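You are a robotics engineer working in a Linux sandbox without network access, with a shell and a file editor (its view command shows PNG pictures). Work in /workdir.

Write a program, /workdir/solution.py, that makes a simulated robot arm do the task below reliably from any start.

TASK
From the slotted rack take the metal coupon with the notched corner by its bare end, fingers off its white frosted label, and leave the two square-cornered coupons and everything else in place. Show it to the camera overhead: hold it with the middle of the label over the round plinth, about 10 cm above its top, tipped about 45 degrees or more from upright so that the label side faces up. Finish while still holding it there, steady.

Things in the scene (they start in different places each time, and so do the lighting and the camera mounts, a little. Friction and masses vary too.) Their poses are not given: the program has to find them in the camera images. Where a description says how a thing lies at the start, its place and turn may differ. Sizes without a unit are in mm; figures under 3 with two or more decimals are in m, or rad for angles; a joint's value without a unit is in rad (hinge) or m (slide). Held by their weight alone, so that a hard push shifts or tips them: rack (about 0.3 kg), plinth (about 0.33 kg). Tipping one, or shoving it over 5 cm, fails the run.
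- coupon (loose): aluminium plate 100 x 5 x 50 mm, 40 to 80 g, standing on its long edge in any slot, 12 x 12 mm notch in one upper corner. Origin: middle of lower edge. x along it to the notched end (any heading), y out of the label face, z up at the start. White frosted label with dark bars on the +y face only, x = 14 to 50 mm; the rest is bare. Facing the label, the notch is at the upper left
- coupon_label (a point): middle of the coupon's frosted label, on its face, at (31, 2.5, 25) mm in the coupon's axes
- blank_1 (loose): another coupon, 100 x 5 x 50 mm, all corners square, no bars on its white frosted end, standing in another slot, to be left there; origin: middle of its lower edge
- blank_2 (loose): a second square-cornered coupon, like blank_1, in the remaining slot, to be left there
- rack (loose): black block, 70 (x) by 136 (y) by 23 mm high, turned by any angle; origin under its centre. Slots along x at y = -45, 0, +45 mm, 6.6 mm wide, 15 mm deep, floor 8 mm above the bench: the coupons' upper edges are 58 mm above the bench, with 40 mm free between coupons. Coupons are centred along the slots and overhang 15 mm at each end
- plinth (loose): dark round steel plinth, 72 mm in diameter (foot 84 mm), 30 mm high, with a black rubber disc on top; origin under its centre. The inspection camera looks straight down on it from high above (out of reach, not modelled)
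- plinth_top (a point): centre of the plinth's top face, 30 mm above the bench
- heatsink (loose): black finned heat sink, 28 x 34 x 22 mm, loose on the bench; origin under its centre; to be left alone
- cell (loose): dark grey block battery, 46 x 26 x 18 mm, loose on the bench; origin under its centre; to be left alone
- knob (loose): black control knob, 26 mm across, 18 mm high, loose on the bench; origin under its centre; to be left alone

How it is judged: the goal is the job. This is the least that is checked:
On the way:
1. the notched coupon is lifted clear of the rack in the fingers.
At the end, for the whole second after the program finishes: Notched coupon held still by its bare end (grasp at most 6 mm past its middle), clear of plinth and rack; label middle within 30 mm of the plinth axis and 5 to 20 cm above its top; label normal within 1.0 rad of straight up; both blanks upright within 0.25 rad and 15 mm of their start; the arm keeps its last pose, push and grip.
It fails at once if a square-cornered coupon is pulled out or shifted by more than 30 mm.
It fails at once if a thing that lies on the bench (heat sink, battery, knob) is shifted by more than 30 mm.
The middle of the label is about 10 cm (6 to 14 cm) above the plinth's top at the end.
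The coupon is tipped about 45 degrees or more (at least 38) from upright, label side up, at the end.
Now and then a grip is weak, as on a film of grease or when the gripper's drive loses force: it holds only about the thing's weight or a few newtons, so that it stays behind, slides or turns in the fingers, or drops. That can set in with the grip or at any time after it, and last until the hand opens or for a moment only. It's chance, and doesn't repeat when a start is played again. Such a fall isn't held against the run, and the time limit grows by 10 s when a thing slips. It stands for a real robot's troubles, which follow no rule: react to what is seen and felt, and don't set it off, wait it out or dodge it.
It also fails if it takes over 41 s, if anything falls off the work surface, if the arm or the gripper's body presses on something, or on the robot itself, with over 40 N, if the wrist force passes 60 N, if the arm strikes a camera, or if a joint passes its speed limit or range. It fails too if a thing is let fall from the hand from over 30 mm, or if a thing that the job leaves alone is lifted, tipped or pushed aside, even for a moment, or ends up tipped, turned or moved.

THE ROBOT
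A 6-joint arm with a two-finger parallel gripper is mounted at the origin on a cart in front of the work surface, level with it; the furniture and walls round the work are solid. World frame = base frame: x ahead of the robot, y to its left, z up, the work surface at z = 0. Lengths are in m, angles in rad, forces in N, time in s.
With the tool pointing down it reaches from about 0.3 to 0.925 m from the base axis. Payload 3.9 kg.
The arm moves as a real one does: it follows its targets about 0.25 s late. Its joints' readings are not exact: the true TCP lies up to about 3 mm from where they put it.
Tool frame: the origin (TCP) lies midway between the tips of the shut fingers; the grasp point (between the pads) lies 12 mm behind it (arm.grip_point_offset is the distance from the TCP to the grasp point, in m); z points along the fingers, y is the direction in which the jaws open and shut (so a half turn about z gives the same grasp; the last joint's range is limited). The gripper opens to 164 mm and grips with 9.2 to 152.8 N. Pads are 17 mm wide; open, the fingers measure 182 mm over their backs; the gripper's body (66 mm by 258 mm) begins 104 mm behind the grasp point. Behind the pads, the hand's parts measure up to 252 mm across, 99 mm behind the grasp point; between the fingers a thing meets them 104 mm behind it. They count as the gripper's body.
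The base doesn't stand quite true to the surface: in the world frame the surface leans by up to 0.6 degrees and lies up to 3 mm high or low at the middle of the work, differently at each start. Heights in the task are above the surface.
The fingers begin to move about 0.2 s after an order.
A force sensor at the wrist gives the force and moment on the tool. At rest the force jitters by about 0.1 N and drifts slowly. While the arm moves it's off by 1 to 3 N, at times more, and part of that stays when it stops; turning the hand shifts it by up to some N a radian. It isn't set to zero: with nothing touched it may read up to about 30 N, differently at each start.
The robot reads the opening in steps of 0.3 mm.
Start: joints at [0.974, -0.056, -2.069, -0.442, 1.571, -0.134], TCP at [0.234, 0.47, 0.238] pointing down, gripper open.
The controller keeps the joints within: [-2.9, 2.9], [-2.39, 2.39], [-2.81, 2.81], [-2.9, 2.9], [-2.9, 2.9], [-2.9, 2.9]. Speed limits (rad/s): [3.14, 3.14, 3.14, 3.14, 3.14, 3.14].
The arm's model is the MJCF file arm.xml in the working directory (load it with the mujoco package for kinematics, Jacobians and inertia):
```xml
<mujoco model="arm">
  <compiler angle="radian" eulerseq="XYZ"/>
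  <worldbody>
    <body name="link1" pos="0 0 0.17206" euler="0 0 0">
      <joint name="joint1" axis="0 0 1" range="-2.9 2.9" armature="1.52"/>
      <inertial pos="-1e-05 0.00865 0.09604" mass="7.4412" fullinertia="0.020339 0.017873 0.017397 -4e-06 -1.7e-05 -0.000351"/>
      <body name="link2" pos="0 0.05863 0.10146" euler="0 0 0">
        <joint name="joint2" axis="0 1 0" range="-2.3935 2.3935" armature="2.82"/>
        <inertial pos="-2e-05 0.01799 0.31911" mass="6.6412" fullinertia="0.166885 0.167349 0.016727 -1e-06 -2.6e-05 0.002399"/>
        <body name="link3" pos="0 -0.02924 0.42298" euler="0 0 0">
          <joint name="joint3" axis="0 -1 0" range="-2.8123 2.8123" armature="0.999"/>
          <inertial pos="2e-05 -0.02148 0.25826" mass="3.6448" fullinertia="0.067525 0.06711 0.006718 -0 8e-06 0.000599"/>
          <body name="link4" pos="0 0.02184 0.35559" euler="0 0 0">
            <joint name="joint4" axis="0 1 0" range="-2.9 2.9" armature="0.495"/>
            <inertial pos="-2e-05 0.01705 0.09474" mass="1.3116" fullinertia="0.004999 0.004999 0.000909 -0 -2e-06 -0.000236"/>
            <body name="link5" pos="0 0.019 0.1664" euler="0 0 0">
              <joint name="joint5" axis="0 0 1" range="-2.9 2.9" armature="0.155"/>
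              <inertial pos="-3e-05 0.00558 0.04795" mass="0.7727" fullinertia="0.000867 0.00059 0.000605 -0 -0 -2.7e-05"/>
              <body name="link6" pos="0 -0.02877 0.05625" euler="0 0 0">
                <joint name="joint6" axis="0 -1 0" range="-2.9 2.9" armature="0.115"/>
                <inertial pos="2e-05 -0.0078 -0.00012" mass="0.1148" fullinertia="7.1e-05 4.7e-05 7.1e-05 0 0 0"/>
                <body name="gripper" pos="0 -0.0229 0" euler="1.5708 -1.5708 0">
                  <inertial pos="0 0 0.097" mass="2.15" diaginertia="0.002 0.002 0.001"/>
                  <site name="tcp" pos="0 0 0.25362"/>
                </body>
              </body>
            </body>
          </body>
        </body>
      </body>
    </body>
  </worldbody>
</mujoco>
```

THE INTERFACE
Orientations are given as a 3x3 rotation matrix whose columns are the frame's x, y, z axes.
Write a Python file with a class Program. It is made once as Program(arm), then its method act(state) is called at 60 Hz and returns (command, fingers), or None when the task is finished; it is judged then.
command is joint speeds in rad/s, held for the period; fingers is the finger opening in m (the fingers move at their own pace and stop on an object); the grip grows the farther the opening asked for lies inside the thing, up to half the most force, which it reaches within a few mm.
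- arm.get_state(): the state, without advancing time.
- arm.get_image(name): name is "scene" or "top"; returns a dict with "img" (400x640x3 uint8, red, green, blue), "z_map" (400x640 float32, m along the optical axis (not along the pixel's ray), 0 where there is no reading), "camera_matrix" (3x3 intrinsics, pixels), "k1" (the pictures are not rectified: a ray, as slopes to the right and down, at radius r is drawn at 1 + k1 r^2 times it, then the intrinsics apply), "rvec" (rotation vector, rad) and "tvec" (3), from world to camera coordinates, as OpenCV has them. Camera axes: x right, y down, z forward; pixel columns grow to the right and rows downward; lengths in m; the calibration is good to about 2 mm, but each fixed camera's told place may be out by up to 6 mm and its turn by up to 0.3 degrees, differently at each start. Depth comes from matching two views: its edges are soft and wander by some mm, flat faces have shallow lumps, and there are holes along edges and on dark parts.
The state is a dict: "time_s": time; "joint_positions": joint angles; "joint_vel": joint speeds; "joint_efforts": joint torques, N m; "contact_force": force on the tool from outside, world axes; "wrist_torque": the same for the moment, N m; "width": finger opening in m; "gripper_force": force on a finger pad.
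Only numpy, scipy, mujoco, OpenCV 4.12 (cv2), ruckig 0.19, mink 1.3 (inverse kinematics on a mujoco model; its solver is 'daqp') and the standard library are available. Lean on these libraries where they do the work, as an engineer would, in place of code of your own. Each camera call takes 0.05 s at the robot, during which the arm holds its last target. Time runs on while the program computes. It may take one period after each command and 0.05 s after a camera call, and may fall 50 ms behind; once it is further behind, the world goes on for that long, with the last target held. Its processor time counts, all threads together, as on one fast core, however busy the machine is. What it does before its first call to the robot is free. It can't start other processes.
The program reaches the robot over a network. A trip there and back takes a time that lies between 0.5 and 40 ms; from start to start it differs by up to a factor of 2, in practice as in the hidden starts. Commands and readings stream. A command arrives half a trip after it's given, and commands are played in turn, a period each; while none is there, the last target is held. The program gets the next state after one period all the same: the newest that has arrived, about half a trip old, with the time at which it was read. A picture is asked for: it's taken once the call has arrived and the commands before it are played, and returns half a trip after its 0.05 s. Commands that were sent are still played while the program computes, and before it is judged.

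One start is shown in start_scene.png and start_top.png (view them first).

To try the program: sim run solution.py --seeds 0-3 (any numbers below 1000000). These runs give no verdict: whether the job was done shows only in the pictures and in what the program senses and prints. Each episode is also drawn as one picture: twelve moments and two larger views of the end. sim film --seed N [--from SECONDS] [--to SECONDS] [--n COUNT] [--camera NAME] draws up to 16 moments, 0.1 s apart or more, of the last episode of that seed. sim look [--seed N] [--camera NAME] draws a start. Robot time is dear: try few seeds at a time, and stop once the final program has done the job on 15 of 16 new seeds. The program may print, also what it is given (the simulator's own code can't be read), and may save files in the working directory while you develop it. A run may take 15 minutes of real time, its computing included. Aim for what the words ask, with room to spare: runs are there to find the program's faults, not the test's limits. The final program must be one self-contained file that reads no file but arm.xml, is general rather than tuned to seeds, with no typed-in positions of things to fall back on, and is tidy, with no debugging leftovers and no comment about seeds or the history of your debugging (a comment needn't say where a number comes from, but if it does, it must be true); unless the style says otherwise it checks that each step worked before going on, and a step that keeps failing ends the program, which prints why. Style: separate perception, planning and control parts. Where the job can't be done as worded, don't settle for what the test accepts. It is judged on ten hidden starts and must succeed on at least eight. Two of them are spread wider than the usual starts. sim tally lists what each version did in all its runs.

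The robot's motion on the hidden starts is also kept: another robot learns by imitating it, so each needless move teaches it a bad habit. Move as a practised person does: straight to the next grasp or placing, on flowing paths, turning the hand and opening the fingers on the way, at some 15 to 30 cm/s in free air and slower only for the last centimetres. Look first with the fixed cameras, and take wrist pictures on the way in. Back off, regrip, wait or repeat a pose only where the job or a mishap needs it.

View /workdir/start_scene.png

View /workdir/start_top.png

```bash
cd /workdir; ls -la; sim --help; sim run --help; sim look --help; sim film --help; nproc; python -c "import matplotlib; print(matplotlib.__version__)"
```

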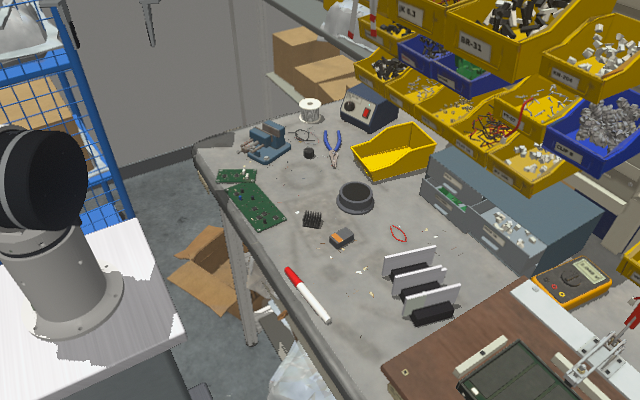

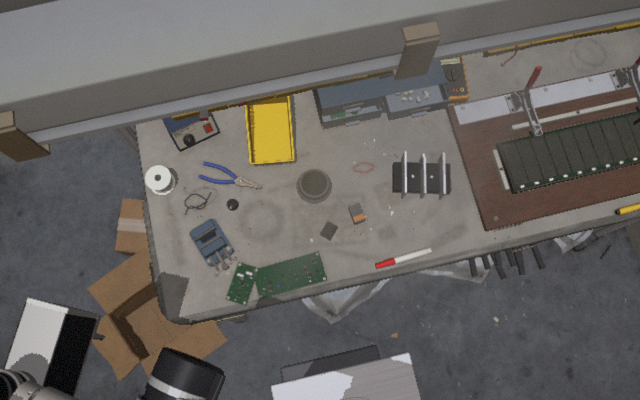

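```text
total 824
drwxr-xr-x  3 agent agent   4096 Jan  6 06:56 .
drwxr-xr-x 23 root  root    4096 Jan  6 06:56 ..
-rw-r--r--  1 agent agent   2095 Jan  1  1970 arm.xml
drwxr-xr-x  2 agent agent   4096 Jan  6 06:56 pics
-rw-r--r--  1 agent agent 410487 Jan  1  1970 start_scene.png
-rw-r--r--  1 agent agent 413649 Jan  1  1970 start_top.png
usage: sim [-h] {run,look,film,tally} ...

positional arguments:
  {run,look,film,tally}

options:
  -h, --help            show this help message and exit
usage: sim run [-h] [--seeds SEEDS] [--film] program

positional arguments:
  program

options:
  -h, --help     show this help message and exit
  --seeds SEEDS
  --film
usage: sim look [-h] [--seed SEED] [--camera CAMERA]

options:
  -h, --help       show this help message and exit
  --seed SEED
  --camera CAMERA
usage: sim film [-h] [--seed SEED] [--from START] [--to STOP] [--n N]
                [--camera CAMERA]

options:
  -h, --help       show this help message and exit
  --seed SEED
  --from START
  --to STOP
  --n N
  --camera CAMERA
4
Traceback (most recent call last):
  File "<string>", line 1, in <module>
    import matplotlib; print(matplotlib.__version__)
    ^^^^^^^^^^^^^^^^^
ModuleNotFoundError: No module named 'matplotlib'
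```

```bash
cd /workdir; mkdir -p data; cat > cap.py <<'E'
import pickle, os, numpy as np
class Program:
    def __init__(s, arm): s.arm=arm
    def act(s, st):
        d={'state':st}
        for n in ('scene','top'):
            d[n]=[s.arm.get_image(n) for _ in range(3)]
        k=len(os.listdir('/workdir/data'))
        pickle.dump(d,open(f'/workdir/data/{k:03d}.pkl','wb'))
        print(k, st, [a for a in dir(s.arm) if a[0]!='_'], s.arm.grip_point_offset)
        for n in ('scene','top'):
            print({a:b for a,b in d[n][0].items() if a not in('img','z_map')})
        return None
E
time sim run cap.py --seeds 0-3; ls data pics
```

```text
seed 0: ran (1.69 s)
  peaks (forces smoothed over 0.04 s; joint_speed as a share of its limit): {'wrist_N': 0.05, 'joint_speed': 0.0}
  printed:
    2 {'time_s': 0.0, 'joint_positions': array([ 0.97379688, -0.05597597, -2.06953317, -0.4413788 ,  1.57080096,
           -0.13421102]), 'joint_vel': array([ 0.00060976, -0.00025161, -0.00152665, -0.0011551 , -0.00087326,
            0.00026775]), 'joint_efforts': array([-5.19844650e-02, -2.71354286e+01,  2.94702545e+01, -7.77694712e+00,
           -6.71156891e-03,  1.82145515e-03]), 'contact_force': array([ 2.74432708,  5.21051815, -8.72353   ]), 'wrist_torque': array([ 0.12170006, -0.15771205, -0.05503133]), 'gripper_force': 0.0, 'width': 0.163944} ['MotionError', 'get_image', 'get_state', 'grip_point_offset'] 0.0115
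    {'camera_matrix': array([[441.43942649,   0.        , 321.66086616],
           [  0.        , 441.43942649, 196.62311065],
           [  0.        ,   0.        ,   1.        ]]), 'k1': -0.0547921328301311, 'rvec': array([ 2.19153763, -0.67423554,  0.27204135]), 'tvec': array([-0.43039938,  0.20911889,  0.75054029])}
    {'camera_matrix': array([[576.60465926,   0.        , 315.62366698],
           [  0.        , 576.60465926, 202.22689143],
           [  0.        ,   0.        ,   1.        ]]), 'k1': -0.07819207365418968, 'rvec': array([ 1.88252735, -2.31312643,  0.26262639]), 'tvec': array([0.09933238, 0.51099833, 1.2522312 ])}
seed 1: ran (1.67 s)
  peaks (forces smoothed over 0.04 s; joint_speed as a share of its limit): {'wrist_N': 0.03, 'joint_speed': 0.0}
  printed:
    3 {'time_s': 0.0, 'joint_positions': array([ 0.97380385, -0.05623032, -2.06954365, -0.4413816 ,  1.57080343,
           -0.13419732]), 'joint_vel': array([-1.41557255e-05, -2.77203279e-04, -1.03528164e-03, -3.73232802e-07,
            1.15521424e-03,  8.41396386e-04]), 'joint_efforts': array([-2.23072731e-01, -3.14213399e+01,  2.96044752e+01, -7.80723219e+00,
           -1.14245981e-02,  4.18918097e-03]), 'contact_force': array([ 0.75822915, -5.0130261 , -2.25071287]), 'wrist_torque': array([-0.04506721,  0.02722366, -0.06306419]), 'gripper_force': 0.0, 'width': 0.163944} ['MotionError', 'get_image', 'get_state', 'grip_point_offset'] 0.0115
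    {'camera_matrix': array([[441.43942649,   0.        , 321.66086616],
           [  0.        , 441.43942649, 196.62311065],
           [  0.        ,   0.        ,   1.        ]]), 'k1': -0.0547921328301311, 'rvec': array([ 2.20030505, -0.66771825,  0.2939209 ]), 'tvec': array([-0.44918438,  0.22499912,  0.72630107])}
    {'camera_matrix': array([[576.60465926,   0.        , 315.62366698],
           [  0.        , 576.60465926, 202.22689143],
           [  0.        ,   0.        ,   1.        ]]), 'k1': -0.07819207365418968, 'rvec': array([ 1.7972222 , -2.41381646,  0.23868049]), 'tvec': array([0.1180801 , 0.47505736, 1.2607525 ])}
seed 2: ran (1.68 s)
  peaks (forces smoothed over 0.04 s; joint_speed as a share of its limit): {'wrist_N': 0.05, 'joint_speed': 0.0}
  printed:
    0 {'time_s': 0.0, 'joint_positions': array([ 0.97380822, -0.0559702 , -2.06953649, -0.44137977,  1.57079642,
           -0.13419353]), 'joint_vel': array([-0.00021685, -0.0003301 ,  0.00039491,  0.00126554,  0.0003048 ,
           -0.00075382]), 'joint_efforts': array([-9.46087670e-03, -2.72341430e+01,  2.94400391e+01, -7.77028963e+00,
           -3.76442751e-03, -3.24097193e-03]), 'contact_force': array([-0.20575913, -1.87271204, -7.49845623]), 'wrist_torque': array([ 0.07588588,  0.0970894 , -0.02511371]), 'gripper_force': 0.0, 'width': 0.163944} ['MotionError', 'get_image', 'get_state', 'grip_point_offset'] 0.0115
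    {'camera_matrix': array([[441.43942649,   0.        , 321.66086616],
           [  0.        , 441.43942649, 196.62311065],
           [  0.        ,   0.        ,   1.        ]]), 'k1': -0.0547921328301311, 'rvec': array([ 2.20657976, -0.65154393,  0.29951047]), 'tvec': array([-0.44120298,  0.19355703,  0.75157679])}
    {'camera_matrix': array([[576.60465926,   0.        , 315.62366698],
           [  0.        , 576.60465926, 202.22689143],
           [  0.        ,   0.        ,   1.        ]]), 'k1': -0.07819207365418968, 'rvec': array([ 1.85070163, -2.33521333,  0.24828332]), 'tvec': array([0.09716225, 0.49549685, 1.27690876])}
seed 3: ran (1.72 s)
  peaks (forces smoothed over 0.04 s; joint_speed as a share of its limit): {'wrist_N': 0.07, 'joint_speed': 0.0}
  printed:
    1 {'time_s': 0.0, 'joint_positions': array([ 0.97379997, -0.05623512, -2.06954146, -0.44137888,  1.57080497,
           -0.13420024]), 'joint_vel': array([-0.00048908, -0.00021505, -0.00041054, -0.00011944, -0.00028788,
           -0.00064495]), 'joint_efforts': array([ 2.43090779e-01, -3.19756790e+01,  2.94246669e+01, -7.76219989e+00,
            2.56575680e-02, -5.94760931e-04]), 'contact_force': array([2.47328372, 0.02515717, 0.29953544]), 'wrist_torque': array([-0.00433607, -0.0321932 , -0.01075926]), 'gripper_force': 0.0, 'width': 0.163944} ['MotionError', 'get_image', 'get_state', 'grip_point_offset'] 0.0115
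    {'camera_matrix': array([[441.43942649,   0.        , 321.66086616],
           [  0.        , 441.43942649, 196.62311065],
           [  0.        ,   0.        ,   1.        ]]), 'k1': -0.0547921328301311, 'rvec': array([ 2.21062241, -0.59389231,  0.31425746]), 'tvec': array([-0.43828756,  0.19485709,  0.74378692])}
    {'camera_matrix': array([[576.60465926,   0.        , 315.62366698],
           [  0.        , 576.60465926, 202.22689143],
           [  0.        ,   0.        ,   1.        ]]), 'k1': -0.07819207365418968, 'rvec': array([ 1.89252836, -2.31175807,  0.25408056]), 'tvec': array([0.0804145 , 0.49573089, 1.26882916])}
4 run
data:
000.pkl
001.pkl
002.pkl
003.pkl

pics:

real	0m11.127s
user	0m0.032s
sys	0m0.004s
```

```bash
cd /workdir; sed -i 's/k=len(os.listdir.*/k=int(abs(d["top"][0]["tvec"][0])*1e9)%100000/; s/{k:03d}/{k:05d}/; s/print(k, st.*/print(k)/; /for n in (.scene.,.top.):$/{n;/print/s/print.*/pass/}' cap.py; cd data; mv 002.pkl s0.pkl; mv 003.pkl s1.pkl; mv 000.pkl s2.pkl; mv 001.pkl s3.pkl; cd ..
cat > ren.py <<'E'
import sys,re,os
t=sys.stdin.read()
for s,k in re.findall(r'seed (\d+): ran.*?printed:\s+(\d+)',t,re.S):
    os.rename(f'data/{int(k):05d}.pkl',f'data/s{s}.pkl'); print(s,end=' ')
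E
sim run cap.py --seeds 4-11 | python ren.py
cat > v1.py <<'E'
import pickle,cv2,numpy as np,sys
for n in('scene','top'):
    ims=[pickle.load(open(f'data/s{s}.pkl','rb'))[n][0]['img'][:,:,::-1] for s in range(int(sys.argv[1]),int(sys.argv[1])+12)]
    cv2.imwrite(f'/tmp/{n}.png',np.vstack([np.hstack(ims[i:i+3]) for i in range(0,12,3)]))
E
python v1.py 0
```

View /tmp/scene.png

View /tmp/top.png

```text
4 5 6 7 8 9 10 11
```

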